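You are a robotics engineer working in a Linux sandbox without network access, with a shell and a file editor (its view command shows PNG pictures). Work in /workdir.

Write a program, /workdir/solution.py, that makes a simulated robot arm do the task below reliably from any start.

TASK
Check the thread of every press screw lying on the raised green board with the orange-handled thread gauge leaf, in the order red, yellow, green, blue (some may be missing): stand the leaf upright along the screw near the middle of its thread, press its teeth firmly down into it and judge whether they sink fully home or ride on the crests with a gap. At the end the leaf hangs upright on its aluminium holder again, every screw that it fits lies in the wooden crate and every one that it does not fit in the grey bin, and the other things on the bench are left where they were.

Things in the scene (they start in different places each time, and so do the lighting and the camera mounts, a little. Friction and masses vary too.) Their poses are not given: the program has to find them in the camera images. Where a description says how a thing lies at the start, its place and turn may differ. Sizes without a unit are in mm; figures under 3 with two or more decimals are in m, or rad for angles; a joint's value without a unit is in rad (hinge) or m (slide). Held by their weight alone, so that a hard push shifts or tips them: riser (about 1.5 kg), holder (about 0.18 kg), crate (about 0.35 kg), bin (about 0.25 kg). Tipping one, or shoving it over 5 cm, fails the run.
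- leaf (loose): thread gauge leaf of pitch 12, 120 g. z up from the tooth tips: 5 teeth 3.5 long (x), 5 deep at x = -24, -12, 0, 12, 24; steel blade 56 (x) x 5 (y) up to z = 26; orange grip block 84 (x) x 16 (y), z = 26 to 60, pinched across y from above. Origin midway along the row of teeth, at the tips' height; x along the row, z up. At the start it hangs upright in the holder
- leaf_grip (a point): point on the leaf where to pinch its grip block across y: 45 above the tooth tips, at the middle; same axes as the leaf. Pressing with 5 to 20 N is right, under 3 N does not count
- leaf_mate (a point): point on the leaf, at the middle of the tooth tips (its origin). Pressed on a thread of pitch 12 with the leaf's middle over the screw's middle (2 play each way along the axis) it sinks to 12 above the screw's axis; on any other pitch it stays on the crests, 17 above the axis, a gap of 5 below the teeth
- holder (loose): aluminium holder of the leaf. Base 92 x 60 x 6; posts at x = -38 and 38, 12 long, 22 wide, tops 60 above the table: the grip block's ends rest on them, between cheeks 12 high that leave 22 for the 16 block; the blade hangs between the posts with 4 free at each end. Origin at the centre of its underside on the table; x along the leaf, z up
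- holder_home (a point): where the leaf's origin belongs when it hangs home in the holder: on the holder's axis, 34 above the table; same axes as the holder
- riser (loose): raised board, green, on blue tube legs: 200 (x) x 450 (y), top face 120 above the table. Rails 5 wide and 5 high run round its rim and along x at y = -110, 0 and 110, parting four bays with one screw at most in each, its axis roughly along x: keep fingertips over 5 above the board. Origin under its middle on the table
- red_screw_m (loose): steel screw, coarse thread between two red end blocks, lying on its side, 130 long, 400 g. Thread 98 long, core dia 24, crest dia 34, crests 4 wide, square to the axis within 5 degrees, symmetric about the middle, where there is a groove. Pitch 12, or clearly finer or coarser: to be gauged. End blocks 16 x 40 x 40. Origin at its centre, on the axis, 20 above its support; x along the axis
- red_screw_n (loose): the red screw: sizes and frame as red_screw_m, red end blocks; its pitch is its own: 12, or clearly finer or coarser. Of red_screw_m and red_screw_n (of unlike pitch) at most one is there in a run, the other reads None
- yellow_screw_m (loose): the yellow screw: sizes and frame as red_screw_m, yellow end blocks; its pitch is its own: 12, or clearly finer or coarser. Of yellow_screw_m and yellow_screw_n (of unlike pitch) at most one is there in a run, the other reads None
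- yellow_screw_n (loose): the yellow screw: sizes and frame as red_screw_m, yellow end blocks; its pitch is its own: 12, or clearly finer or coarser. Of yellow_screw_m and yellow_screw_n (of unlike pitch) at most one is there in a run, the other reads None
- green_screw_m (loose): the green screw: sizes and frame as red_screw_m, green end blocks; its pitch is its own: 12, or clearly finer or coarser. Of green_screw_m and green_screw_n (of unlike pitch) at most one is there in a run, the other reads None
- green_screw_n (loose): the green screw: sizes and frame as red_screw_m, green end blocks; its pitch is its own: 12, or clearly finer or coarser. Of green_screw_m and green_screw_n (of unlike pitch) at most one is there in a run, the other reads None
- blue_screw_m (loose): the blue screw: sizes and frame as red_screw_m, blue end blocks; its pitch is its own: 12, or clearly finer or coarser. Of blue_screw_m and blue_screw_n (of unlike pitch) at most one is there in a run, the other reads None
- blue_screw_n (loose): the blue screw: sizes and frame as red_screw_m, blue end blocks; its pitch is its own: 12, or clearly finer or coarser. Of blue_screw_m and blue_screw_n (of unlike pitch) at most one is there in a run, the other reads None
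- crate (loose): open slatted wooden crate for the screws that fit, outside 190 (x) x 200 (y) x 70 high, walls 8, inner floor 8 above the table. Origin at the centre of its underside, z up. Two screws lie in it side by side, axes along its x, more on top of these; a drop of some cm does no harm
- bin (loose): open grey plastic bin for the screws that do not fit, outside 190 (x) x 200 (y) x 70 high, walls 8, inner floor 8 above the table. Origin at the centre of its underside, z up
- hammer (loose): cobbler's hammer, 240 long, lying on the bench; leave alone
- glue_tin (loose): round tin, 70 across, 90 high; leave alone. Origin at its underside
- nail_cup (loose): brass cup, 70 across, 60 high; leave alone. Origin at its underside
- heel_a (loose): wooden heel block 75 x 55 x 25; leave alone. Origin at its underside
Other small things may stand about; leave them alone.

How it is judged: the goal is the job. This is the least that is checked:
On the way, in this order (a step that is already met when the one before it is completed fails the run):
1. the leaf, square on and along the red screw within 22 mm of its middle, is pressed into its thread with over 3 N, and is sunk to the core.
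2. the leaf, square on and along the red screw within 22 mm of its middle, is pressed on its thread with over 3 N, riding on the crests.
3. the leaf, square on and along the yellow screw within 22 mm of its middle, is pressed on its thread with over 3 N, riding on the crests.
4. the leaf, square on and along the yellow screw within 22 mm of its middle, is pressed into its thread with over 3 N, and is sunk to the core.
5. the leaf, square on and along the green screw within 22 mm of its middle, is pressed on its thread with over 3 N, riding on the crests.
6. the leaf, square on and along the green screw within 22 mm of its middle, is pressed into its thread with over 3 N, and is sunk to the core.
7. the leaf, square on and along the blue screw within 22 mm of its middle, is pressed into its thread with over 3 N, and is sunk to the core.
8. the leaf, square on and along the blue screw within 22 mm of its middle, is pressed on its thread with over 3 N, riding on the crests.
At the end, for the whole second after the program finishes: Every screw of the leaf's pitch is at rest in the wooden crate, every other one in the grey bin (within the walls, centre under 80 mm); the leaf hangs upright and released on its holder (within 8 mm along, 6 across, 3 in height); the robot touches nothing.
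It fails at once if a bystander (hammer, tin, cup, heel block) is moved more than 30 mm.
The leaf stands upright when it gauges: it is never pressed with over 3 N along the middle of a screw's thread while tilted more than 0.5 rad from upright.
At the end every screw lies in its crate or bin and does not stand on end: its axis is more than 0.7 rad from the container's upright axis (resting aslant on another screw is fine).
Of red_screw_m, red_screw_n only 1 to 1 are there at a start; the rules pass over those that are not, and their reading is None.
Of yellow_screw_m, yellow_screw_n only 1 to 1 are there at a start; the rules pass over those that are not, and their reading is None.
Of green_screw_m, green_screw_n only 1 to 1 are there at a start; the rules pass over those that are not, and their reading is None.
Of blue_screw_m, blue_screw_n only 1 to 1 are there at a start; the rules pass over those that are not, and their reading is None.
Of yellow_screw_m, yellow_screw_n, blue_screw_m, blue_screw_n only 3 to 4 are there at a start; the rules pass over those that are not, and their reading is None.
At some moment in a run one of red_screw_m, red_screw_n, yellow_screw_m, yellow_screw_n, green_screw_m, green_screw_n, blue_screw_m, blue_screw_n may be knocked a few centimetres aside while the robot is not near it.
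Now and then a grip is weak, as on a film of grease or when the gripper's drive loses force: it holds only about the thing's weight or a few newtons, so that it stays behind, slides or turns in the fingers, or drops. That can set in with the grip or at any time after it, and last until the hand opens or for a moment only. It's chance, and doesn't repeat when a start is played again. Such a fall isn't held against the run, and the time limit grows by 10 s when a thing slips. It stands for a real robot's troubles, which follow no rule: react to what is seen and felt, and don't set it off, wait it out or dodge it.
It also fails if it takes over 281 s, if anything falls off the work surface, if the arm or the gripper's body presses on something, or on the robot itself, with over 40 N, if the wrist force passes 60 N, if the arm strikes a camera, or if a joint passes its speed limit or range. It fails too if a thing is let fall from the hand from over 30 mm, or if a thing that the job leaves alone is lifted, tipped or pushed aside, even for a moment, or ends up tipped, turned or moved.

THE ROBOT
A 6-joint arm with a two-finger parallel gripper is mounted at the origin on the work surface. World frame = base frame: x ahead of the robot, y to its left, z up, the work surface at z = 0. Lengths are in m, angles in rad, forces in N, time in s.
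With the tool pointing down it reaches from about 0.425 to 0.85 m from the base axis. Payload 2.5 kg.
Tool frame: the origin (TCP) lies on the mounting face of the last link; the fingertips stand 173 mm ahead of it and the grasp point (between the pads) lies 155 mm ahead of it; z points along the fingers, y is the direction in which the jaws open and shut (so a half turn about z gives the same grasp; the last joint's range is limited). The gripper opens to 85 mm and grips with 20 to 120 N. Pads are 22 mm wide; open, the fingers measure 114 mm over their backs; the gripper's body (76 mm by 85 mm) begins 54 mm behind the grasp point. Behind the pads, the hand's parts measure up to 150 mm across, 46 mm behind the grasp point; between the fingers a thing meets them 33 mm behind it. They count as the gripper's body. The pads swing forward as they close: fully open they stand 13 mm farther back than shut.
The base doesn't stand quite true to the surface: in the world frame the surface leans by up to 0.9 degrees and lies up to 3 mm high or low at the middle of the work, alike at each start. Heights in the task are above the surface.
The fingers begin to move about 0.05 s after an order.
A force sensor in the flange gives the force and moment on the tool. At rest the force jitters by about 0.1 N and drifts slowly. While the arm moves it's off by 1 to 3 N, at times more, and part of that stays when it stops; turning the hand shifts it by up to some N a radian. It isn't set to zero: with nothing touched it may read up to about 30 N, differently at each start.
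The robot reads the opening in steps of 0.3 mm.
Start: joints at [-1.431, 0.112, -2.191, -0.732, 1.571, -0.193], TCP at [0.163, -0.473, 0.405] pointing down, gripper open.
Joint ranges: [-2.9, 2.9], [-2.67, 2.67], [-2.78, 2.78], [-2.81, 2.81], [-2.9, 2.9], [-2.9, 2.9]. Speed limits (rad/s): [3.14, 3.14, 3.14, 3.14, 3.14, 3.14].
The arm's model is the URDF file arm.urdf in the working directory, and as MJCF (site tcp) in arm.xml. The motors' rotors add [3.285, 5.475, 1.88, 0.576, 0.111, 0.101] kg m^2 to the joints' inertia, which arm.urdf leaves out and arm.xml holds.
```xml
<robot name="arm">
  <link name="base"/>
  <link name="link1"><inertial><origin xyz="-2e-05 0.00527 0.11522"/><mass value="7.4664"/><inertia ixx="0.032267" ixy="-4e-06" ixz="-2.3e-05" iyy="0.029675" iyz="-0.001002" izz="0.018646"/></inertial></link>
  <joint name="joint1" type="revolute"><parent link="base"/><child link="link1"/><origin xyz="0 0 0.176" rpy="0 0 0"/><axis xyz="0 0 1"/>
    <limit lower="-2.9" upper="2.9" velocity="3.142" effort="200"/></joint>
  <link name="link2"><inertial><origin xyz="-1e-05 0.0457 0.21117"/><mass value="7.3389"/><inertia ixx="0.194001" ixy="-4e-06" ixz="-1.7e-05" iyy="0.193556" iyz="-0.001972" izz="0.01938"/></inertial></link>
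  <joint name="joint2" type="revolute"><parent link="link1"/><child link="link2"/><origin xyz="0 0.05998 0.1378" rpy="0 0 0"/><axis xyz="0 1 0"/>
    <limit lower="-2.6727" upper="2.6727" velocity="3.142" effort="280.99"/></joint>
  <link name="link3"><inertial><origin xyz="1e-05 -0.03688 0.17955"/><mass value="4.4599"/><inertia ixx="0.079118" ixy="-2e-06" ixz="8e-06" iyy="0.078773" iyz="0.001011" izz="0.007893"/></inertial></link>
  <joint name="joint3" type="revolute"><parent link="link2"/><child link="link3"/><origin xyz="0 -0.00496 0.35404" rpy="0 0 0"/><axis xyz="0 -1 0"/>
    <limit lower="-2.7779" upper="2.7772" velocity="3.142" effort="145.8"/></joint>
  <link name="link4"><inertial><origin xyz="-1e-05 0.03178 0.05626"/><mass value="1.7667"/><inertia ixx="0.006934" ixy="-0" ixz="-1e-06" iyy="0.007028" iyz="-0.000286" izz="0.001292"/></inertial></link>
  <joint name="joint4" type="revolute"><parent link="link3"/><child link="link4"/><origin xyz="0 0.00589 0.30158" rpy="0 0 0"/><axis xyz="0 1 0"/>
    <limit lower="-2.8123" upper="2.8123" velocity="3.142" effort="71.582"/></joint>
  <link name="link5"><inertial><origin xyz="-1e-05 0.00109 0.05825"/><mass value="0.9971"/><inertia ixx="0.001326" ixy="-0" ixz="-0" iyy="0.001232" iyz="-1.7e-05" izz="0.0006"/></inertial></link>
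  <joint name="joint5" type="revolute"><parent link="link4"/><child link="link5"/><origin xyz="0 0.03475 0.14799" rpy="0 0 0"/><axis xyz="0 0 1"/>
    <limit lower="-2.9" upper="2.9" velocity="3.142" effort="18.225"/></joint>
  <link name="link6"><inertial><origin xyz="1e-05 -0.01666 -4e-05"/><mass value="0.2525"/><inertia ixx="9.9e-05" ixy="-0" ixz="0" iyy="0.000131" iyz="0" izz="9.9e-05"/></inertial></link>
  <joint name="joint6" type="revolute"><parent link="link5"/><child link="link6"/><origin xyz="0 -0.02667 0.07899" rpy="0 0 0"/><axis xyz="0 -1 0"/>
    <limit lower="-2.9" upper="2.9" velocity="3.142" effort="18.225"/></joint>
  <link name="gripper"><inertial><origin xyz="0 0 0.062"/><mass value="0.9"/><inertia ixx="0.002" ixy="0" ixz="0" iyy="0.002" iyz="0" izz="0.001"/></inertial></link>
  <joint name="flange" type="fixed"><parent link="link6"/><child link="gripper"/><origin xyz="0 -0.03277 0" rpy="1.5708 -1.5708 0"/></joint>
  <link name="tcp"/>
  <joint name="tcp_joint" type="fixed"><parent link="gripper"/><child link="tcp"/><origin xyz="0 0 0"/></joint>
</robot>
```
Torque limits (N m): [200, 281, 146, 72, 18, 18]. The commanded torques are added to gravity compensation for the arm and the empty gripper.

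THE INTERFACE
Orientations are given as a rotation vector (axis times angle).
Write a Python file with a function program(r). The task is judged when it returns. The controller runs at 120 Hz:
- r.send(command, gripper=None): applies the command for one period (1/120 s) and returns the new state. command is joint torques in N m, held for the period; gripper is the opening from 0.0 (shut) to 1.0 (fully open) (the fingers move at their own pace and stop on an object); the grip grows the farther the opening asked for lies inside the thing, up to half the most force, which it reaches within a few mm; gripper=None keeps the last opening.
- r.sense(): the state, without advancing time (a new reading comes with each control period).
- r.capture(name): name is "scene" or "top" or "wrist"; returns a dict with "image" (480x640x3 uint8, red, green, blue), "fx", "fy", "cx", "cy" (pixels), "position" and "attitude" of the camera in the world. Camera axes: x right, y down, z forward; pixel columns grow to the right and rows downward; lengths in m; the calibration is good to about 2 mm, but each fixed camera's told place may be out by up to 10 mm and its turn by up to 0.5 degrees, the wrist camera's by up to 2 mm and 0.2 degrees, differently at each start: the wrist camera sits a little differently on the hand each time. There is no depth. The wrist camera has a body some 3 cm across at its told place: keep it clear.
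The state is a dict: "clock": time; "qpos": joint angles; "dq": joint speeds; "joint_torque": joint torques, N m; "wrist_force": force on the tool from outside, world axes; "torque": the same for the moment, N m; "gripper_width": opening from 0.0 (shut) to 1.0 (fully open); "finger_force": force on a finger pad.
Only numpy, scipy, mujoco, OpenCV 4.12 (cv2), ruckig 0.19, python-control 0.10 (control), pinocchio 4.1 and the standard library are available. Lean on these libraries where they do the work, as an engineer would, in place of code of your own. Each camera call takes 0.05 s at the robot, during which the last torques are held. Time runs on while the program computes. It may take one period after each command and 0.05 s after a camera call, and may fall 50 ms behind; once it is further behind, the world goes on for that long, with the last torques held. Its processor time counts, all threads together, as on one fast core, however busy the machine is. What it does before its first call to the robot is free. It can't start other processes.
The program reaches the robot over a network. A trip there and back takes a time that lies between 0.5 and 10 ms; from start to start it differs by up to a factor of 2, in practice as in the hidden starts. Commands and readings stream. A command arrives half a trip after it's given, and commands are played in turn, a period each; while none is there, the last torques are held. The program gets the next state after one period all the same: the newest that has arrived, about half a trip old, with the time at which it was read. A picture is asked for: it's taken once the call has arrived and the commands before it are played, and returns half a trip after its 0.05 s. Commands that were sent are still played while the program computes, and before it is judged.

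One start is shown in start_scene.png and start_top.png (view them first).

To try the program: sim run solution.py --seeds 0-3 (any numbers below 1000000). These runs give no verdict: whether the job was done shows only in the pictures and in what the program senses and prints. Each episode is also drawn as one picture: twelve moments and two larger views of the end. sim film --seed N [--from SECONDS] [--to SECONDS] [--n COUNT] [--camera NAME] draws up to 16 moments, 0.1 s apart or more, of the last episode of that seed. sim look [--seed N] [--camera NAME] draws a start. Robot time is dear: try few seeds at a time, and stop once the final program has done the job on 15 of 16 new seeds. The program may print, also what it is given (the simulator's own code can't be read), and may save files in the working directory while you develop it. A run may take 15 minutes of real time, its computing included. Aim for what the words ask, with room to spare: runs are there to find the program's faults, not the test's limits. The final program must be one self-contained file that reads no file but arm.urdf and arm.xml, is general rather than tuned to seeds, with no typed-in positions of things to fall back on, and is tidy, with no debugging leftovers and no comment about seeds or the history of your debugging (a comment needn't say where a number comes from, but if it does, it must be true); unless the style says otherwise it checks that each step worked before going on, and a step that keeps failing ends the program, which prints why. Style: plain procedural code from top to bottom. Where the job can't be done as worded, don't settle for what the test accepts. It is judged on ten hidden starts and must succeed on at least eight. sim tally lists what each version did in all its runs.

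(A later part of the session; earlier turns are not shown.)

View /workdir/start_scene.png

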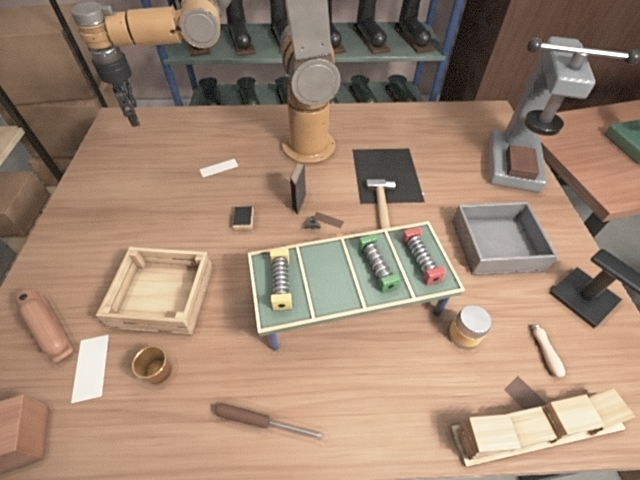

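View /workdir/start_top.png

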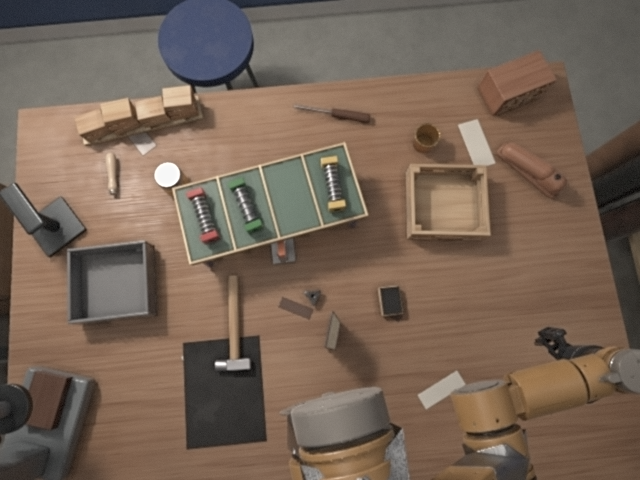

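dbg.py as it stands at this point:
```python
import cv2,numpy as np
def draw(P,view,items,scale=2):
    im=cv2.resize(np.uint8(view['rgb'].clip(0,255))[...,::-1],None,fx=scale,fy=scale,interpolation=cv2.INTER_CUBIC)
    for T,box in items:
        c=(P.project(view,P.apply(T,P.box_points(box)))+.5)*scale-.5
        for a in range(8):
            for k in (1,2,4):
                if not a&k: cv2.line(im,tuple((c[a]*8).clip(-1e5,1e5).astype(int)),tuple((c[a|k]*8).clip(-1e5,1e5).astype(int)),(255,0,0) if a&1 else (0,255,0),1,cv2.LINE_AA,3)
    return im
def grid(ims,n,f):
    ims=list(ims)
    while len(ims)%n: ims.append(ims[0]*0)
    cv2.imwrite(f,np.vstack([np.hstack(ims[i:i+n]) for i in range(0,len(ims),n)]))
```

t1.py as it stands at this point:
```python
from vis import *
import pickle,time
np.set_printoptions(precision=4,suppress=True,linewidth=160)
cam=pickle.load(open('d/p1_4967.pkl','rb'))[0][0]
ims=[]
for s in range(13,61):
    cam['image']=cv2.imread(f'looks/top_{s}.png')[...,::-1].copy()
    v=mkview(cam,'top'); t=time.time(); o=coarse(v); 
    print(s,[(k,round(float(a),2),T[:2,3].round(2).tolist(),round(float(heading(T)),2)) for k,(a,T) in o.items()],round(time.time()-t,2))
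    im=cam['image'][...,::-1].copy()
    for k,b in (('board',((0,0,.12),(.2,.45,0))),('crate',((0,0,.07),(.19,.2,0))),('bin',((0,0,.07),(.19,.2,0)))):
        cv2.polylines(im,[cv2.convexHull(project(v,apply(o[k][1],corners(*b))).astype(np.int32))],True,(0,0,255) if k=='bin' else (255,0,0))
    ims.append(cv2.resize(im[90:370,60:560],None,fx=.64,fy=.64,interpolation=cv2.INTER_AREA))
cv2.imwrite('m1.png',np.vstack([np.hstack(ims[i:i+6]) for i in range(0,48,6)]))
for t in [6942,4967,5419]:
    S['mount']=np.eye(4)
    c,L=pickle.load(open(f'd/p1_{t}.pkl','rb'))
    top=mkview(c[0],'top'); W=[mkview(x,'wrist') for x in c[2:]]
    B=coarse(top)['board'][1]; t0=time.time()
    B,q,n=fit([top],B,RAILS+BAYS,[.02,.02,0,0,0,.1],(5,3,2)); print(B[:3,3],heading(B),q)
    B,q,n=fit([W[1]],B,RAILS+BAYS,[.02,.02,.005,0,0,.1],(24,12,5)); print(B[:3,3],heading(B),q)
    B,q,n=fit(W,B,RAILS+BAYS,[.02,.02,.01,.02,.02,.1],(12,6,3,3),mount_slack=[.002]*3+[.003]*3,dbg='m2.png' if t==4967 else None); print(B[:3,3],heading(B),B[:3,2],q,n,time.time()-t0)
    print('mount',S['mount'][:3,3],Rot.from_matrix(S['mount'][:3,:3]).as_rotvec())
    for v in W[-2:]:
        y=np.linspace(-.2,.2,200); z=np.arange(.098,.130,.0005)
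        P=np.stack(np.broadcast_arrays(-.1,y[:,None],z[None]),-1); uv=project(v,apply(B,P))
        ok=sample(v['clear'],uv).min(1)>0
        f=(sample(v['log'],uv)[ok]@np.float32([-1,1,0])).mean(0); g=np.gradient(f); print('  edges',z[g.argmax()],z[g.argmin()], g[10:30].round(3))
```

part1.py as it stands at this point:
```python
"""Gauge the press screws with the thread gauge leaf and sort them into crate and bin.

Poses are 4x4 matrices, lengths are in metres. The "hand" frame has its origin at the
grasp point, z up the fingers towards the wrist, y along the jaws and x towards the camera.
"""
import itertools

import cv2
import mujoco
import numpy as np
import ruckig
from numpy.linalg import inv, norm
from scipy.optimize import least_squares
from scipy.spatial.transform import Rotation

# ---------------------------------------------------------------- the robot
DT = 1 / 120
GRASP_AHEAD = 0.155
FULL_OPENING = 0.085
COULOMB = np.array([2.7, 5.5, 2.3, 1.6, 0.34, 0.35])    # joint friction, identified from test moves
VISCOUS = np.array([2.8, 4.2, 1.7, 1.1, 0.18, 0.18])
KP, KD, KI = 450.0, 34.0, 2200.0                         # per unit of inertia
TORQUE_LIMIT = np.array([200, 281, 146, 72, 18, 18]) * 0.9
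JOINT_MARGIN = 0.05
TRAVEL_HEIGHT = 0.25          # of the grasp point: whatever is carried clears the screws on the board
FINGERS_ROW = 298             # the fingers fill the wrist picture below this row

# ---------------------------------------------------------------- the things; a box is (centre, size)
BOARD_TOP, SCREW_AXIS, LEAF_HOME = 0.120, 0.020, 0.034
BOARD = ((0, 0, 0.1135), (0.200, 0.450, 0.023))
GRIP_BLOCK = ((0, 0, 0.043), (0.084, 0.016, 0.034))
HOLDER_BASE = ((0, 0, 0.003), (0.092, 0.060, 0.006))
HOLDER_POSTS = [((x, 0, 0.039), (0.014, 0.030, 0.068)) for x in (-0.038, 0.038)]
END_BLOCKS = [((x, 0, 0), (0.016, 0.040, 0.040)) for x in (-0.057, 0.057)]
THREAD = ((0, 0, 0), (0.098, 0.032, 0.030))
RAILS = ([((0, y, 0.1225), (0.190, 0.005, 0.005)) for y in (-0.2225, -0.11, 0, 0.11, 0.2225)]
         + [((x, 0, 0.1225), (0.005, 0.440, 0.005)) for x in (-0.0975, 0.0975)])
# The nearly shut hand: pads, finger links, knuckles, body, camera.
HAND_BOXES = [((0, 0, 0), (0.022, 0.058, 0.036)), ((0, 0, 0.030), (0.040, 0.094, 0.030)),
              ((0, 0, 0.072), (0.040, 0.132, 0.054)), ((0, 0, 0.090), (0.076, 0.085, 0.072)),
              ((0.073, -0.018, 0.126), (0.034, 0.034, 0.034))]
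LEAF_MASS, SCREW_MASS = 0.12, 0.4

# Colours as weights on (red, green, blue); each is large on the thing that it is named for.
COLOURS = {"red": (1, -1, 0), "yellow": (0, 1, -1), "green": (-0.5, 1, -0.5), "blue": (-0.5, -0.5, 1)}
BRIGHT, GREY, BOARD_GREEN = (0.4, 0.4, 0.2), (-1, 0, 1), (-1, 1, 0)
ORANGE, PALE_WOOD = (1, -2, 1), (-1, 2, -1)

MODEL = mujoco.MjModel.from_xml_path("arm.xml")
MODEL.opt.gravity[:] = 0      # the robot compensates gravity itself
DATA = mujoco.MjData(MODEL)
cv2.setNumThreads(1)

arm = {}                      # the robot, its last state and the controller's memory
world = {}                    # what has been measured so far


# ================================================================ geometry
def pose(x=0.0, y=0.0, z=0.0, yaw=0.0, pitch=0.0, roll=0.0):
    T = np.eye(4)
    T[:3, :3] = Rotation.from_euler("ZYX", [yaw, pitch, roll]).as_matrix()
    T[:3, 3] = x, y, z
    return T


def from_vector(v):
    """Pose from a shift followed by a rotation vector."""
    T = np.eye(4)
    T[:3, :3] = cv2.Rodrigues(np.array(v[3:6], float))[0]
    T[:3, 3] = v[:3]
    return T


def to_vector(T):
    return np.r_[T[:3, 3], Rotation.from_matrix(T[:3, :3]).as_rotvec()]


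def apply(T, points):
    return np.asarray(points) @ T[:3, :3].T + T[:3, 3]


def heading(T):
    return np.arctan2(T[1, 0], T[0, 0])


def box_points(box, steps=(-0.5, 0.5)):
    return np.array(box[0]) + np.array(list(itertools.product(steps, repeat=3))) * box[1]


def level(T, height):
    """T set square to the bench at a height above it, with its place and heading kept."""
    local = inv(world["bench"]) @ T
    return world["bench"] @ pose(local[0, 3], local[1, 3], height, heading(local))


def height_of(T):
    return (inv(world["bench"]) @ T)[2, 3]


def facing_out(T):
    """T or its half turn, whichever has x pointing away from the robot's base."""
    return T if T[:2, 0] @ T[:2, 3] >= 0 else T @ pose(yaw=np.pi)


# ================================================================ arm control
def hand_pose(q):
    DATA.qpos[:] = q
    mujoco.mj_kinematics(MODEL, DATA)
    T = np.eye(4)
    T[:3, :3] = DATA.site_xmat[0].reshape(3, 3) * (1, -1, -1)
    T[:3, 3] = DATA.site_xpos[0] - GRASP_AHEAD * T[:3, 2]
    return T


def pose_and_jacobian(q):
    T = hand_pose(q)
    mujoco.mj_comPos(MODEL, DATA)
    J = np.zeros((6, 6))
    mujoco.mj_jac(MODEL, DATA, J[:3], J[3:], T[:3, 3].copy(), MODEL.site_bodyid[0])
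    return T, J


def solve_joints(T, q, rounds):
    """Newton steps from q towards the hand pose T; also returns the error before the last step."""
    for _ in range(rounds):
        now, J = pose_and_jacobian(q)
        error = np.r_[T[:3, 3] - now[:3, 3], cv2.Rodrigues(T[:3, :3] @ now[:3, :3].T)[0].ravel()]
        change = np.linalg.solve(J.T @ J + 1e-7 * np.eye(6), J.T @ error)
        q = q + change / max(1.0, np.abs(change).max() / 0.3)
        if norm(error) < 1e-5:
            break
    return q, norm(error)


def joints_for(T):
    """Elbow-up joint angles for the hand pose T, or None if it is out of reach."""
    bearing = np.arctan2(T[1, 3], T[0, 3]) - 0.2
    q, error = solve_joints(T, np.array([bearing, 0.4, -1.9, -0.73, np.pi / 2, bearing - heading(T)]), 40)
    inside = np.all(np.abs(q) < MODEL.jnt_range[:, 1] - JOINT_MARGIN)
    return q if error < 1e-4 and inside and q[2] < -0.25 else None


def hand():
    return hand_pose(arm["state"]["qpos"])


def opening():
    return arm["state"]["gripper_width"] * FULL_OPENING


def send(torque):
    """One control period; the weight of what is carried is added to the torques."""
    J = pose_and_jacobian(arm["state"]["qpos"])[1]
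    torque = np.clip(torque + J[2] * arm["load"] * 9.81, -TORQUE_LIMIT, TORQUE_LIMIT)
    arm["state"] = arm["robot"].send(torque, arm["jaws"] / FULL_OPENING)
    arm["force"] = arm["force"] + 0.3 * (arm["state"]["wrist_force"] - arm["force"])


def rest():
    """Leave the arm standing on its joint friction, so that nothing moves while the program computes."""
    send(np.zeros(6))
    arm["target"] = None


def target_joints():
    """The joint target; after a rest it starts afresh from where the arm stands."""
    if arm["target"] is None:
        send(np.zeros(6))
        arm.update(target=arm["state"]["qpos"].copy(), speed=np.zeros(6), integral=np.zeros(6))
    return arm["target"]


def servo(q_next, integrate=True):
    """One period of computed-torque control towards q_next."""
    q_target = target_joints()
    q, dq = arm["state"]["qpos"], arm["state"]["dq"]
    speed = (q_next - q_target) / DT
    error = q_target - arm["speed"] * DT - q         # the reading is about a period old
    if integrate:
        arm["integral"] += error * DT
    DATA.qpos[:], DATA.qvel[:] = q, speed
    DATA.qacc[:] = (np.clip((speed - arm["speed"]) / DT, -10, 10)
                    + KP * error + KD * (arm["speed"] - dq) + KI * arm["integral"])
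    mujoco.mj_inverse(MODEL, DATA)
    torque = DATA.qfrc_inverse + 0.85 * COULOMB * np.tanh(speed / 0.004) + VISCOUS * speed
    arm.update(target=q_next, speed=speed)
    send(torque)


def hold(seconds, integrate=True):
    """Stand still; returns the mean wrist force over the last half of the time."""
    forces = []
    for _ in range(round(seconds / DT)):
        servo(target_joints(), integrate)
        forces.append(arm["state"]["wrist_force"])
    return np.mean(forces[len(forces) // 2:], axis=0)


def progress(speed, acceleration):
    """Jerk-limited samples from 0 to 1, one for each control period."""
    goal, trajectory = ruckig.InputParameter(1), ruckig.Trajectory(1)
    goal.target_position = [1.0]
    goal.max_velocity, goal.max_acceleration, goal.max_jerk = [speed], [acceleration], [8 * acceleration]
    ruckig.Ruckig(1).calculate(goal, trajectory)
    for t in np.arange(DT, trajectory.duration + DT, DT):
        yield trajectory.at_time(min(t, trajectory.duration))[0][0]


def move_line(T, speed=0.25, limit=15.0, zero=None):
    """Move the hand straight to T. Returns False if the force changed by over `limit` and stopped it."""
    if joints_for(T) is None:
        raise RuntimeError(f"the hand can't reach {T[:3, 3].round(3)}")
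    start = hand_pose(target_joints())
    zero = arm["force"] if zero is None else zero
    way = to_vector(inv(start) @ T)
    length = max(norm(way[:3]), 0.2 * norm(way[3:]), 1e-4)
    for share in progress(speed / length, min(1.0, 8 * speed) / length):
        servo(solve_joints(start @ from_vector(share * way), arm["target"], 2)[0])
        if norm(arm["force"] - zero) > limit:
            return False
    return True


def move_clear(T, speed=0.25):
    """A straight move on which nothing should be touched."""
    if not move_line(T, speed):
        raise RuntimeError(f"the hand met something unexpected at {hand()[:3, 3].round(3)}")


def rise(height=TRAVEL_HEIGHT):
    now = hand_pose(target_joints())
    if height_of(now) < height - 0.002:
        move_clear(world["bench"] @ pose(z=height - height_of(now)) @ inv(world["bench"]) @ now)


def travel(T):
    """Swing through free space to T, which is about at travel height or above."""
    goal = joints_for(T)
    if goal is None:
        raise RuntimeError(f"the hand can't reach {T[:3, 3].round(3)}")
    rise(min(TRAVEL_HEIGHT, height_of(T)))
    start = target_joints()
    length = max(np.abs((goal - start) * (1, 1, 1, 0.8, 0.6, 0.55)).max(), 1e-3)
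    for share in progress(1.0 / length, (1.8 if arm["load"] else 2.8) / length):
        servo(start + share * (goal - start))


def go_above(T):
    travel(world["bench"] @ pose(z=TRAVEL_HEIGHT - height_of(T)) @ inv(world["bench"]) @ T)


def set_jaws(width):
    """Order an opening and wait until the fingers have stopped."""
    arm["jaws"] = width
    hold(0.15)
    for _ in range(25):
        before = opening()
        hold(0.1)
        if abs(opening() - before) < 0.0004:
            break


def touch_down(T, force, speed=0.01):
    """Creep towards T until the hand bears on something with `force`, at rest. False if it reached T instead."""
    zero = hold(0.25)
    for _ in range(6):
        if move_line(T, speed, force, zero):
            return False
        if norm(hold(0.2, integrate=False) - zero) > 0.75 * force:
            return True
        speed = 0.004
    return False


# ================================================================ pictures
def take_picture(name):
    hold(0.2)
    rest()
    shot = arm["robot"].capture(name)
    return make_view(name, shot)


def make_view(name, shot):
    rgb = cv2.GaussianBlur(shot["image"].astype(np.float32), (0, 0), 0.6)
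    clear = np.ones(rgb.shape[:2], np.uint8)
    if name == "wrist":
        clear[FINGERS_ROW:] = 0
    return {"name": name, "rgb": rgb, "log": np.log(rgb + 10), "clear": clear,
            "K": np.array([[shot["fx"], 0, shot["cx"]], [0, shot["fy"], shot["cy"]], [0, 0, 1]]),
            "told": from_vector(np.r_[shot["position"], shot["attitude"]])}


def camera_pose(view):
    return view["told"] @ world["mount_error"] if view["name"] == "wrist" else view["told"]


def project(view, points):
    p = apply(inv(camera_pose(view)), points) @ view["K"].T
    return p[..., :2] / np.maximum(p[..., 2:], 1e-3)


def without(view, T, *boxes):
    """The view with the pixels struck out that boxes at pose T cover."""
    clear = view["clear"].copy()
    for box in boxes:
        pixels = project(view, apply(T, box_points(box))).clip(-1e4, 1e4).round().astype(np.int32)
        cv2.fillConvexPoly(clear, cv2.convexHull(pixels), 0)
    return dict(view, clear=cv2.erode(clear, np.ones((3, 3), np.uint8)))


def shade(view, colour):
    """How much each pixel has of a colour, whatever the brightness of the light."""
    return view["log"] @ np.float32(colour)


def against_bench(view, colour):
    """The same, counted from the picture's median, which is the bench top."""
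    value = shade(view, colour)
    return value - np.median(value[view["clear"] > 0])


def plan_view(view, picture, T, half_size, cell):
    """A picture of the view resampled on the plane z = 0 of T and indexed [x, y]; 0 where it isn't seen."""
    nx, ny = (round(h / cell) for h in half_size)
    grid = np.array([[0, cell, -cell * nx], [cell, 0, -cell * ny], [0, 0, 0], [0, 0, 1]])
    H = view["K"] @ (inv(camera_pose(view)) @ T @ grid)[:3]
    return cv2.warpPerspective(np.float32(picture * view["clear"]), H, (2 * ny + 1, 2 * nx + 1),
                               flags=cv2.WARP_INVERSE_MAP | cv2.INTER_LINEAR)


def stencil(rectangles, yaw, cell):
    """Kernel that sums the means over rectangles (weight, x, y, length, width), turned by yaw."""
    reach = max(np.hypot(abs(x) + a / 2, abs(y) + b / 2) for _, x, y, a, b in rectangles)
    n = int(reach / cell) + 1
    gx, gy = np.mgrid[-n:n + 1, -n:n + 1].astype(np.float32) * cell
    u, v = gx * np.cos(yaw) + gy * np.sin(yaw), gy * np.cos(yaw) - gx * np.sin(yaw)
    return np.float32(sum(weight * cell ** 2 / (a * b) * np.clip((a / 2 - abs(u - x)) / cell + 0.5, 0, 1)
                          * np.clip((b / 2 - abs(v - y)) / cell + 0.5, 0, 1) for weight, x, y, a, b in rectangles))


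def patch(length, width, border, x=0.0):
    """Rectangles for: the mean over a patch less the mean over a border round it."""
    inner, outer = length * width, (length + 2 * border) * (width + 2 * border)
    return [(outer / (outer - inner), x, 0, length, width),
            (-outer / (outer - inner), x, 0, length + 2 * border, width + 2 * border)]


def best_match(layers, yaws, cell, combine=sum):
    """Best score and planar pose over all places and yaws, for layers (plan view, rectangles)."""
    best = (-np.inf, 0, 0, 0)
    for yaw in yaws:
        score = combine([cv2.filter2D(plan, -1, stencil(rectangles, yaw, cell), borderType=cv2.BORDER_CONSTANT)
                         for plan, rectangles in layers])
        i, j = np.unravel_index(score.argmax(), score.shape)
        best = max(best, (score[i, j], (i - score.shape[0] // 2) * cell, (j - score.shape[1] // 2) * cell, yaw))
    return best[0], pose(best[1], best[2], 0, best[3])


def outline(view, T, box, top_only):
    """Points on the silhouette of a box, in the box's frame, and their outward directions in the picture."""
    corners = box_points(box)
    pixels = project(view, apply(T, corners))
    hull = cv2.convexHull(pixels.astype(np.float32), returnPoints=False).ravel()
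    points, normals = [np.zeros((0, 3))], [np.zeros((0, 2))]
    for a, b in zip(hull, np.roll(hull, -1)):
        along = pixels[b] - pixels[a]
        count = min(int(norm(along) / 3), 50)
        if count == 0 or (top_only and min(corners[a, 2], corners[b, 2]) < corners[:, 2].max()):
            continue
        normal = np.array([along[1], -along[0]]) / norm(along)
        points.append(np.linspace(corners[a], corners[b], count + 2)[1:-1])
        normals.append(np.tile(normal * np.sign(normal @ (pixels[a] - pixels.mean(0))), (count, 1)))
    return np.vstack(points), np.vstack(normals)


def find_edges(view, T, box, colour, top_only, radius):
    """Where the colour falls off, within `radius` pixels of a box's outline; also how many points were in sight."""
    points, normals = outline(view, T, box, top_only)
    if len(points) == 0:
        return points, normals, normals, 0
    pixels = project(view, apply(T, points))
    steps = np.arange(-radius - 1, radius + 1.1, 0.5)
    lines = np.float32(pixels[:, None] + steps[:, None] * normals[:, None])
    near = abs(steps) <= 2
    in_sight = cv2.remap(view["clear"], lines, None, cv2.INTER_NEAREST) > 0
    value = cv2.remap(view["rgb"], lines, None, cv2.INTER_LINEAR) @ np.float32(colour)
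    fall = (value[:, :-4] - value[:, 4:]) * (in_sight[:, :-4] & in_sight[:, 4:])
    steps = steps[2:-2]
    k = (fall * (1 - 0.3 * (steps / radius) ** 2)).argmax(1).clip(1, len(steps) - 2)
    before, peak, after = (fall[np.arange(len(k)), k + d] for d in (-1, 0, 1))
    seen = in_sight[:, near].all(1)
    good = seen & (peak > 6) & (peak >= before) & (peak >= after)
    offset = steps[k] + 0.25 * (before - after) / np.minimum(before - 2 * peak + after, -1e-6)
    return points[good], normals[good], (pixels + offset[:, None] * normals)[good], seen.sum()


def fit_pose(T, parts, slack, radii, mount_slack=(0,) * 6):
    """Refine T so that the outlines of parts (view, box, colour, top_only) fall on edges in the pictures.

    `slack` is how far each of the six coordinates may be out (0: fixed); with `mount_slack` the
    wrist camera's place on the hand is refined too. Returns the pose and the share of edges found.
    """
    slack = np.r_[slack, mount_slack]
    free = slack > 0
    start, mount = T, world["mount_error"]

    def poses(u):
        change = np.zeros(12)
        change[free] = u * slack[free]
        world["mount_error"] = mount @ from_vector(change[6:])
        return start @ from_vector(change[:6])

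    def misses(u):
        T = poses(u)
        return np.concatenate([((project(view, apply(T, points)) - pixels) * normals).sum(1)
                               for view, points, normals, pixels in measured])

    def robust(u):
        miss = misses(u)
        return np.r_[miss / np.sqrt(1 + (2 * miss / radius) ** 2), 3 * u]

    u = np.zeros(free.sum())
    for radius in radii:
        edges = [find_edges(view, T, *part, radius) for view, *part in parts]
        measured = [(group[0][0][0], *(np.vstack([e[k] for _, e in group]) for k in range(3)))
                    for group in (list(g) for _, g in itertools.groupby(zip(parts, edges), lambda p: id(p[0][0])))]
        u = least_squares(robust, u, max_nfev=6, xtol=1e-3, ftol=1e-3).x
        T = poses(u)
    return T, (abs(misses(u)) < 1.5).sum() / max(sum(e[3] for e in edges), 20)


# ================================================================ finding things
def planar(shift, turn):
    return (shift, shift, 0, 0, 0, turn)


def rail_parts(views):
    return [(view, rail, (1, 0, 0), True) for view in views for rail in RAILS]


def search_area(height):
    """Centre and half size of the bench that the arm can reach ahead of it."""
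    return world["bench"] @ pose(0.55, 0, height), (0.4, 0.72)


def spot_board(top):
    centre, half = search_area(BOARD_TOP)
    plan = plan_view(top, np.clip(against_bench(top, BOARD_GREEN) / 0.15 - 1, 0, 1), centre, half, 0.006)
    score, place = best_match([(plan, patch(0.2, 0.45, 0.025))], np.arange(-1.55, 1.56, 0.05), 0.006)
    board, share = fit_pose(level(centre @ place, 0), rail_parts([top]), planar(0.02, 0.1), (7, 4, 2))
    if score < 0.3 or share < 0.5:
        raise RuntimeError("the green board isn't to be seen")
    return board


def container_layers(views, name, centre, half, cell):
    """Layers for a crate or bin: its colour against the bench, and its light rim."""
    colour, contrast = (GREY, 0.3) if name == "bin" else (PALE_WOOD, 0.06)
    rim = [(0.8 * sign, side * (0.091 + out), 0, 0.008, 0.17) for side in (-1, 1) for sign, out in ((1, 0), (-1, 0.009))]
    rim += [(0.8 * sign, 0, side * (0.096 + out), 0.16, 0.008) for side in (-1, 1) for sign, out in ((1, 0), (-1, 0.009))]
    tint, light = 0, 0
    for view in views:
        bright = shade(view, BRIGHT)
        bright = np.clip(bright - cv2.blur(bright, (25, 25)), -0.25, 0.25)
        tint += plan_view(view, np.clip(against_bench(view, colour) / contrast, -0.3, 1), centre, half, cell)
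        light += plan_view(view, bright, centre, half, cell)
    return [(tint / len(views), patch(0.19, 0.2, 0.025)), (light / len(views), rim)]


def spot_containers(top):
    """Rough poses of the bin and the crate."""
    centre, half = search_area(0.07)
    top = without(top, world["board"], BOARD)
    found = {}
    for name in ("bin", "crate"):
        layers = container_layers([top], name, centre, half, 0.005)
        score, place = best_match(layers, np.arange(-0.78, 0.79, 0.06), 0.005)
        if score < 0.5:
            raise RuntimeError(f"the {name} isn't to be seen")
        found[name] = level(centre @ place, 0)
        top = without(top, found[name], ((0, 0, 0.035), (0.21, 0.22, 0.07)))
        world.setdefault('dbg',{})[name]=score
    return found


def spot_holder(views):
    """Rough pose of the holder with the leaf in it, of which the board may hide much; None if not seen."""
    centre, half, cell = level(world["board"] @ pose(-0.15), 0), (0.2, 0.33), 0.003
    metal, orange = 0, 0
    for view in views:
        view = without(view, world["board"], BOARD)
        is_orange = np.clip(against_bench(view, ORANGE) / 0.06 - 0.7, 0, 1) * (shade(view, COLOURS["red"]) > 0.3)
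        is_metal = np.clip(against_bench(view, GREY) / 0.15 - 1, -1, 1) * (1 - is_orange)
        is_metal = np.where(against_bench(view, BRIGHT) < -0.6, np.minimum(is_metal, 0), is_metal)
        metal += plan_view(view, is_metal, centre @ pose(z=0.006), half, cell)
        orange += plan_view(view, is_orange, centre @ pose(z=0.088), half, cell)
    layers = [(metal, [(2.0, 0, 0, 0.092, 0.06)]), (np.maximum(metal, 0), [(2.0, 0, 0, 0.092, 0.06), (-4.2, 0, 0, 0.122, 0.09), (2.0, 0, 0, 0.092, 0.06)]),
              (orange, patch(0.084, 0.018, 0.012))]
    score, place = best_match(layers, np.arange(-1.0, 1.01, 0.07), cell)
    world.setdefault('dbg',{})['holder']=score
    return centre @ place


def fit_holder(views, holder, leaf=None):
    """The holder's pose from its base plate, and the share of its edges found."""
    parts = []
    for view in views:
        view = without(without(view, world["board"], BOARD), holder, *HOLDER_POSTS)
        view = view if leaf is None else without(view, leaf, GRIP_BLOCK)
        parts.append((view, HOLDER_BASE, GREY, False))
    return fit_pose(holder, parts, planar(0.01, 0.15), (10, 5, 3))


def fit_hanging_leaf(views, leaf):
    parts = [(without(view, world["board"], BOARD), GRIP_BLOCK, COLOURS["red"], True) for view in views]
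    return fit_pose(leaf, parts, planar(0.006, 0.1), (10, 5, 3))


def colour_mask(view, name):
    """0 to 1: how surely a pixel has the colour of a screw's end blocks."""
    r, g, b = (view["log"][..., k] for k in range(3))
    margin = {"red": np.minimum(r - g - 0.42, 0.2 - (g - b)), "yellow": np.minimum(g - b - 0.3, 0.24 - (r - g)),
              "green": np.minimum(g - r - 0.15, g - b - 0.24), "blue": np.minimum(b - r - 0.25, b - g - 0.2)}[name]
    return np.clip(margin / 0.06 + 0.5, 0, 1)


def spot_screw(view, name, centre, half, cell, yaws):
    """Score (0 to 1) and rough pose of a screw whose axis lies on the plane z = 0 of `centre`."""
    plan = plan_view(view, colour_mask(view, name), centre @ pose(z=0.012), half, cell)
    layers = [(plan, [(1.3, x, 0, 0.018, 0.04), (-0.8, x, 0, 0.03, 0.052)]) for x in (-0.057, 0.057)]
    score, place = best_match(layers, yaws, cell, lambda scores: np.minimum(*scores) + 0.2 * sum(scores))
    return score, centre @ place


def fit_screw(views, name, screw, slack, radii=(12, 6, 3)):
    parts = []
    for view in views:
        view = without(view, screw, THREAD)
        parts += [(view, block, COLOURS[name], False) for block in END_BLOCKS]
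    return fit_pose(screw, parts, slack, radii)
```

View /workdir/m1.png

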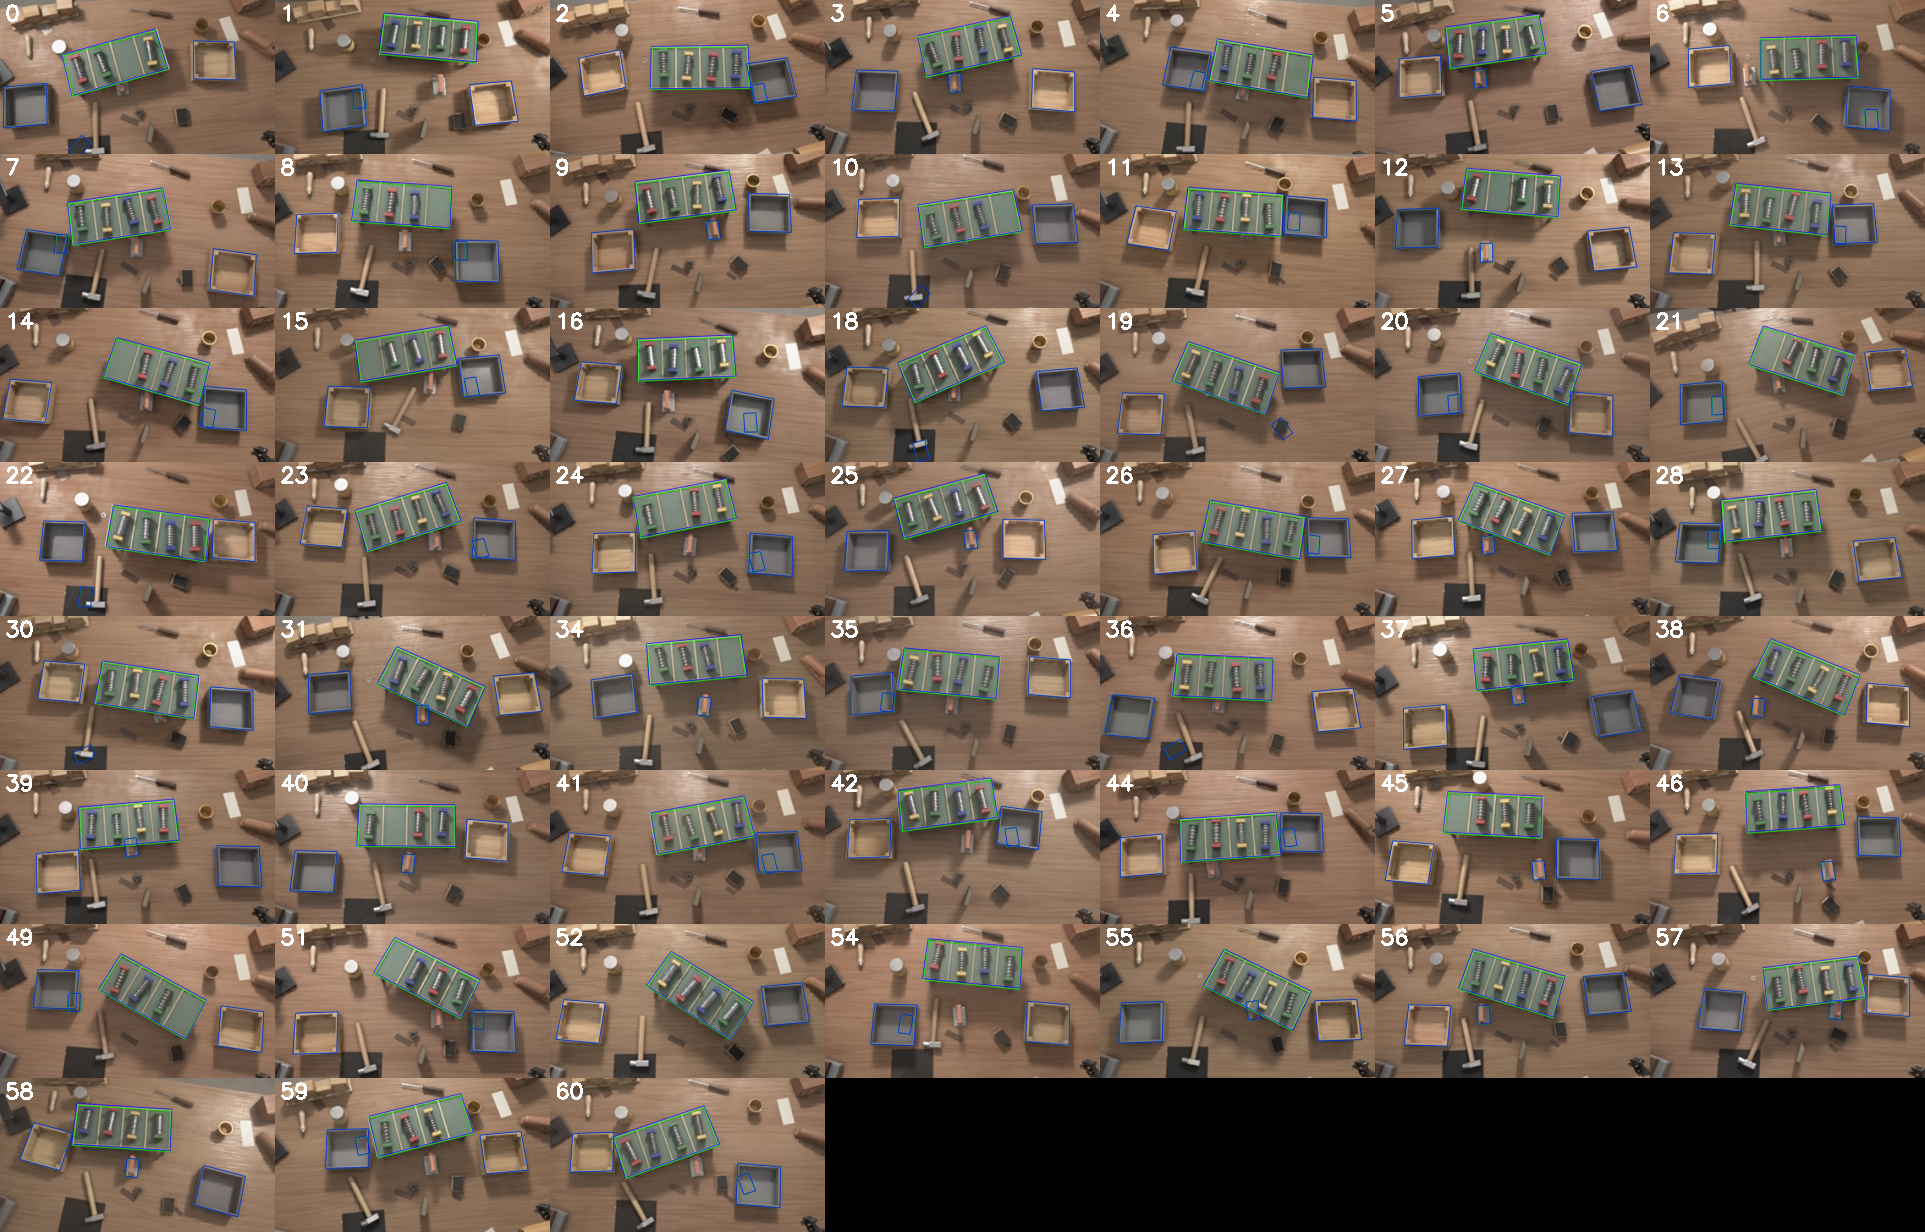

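```bash
cd /workdir; sed -i 's/rail_parts(\[top\]), planar(0.02, 0.1), (7, 4, 2))/rail_parts([top]), (0.02, 0.02, 0.01, 0, 0, 0.1), (7, 4, 3))/' part1.py; cat > t5.py <<'E'
import part1 as P
from part1 import *
from dbg import *
import pickle,time
import matplotlib; matplotlib.use('Agg'); import matplotlib.pyplot as pl
f,ax=pl.subplots(1,2,figsize=(19,10))
cam=pickle.load(open('d/p1_4967.pkl','rb'))[0][0]
def samp(v,T,pts):
    uv=project(v,apply(T,pts)).round().astype(int); ok=(uv[:,0]>0)&(uv[:,0]<640)&(uv[:,1]>0)&(uv[:,1]<(298 if v['name']=='wrist' else 480)); uv=uv[ok]
    l=v['log'][uv[:,1],uv[:,0]]; return np.c_[l[:,0]-l[:,1],l[:,1]-l[:,2]]
def go(v,B,a):
    for n in COLOURS:
        s,T=spot_screw(v,n,B@pose(z=.14),(.13,.26),.003,np.arange(-.5,.51,.1))
        if s>.3: a.plot(*samp(v,T,[(-.057,0,.02),(.057,0,.02)]).T,'o',color=n if n!='yellow' else 'gold')
    a.plot(*samp(v,B,[(x,y,.125) for x in (-.05,.05) for y in (-.11,0,.11)]).T,'k.')
    a.plot(*samp(v,B,[(x,y,.12) for x in (-.03,.03) for y in (-.125,0.015,.125)]).T,'c.')
    l=np.median(v['log'][:298].reshape(-1,3),0); a.plot(l[0]-l[1],l[1]-l[2],'m+')
for s in range(0,61):
    cam['image']=cv2.imread(f'looks/top_{s}.png')[...,::-1].copy()
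    world.clear();world.update(bench=np.eye(4),mount_error=np.eye(4))
    v=make_view('top',cam)
    try: B=spot_board(v)
    except RuntimeError: print(s);continue
    go(v,B,ax[0])
ims=[]
for t in [6942,4967,5419]:
    c,L=pickle.load(open(f'd/p1_{t}.pkl','rb'));world.update(bench=np.eye(4),mount_error=np.eye(4))
    W=[make_view('wrist',x) for x in c[2:]]
    B=spot_board(make_view('top',c[0])); B,q=fit_pose(B,rail_parts(W[1:2]),(.02,.02,.005,0,0,.1),(24,12,5)); B,q=fit_pose(B,rail_parts(W),(.02,.02,.01,.02,.02,.1),(12,6,3,2),[.002]*3+[.003]*3)
    for v in W[:6]: go(v,B,ax[1])
    for v in W[-2:]:
        g=lambda x:np.repeat(np.clip(x,0,255).astype(np.uint8)[...,None],3,2)[:300]
        ims+= [g(128+600*against_bench(v,ORANGE)),g(400*shade(v,(1,-1,0))),g(128+300*against_bench(v,GREY))]
for a in ax:a.grid()
pl.savefig('m1.png',bbox_inches='tight');grid(ims,3,'m2.png')
E
python3 t5.py
```

View /workdir/m1.png

View /workdir/m2.png

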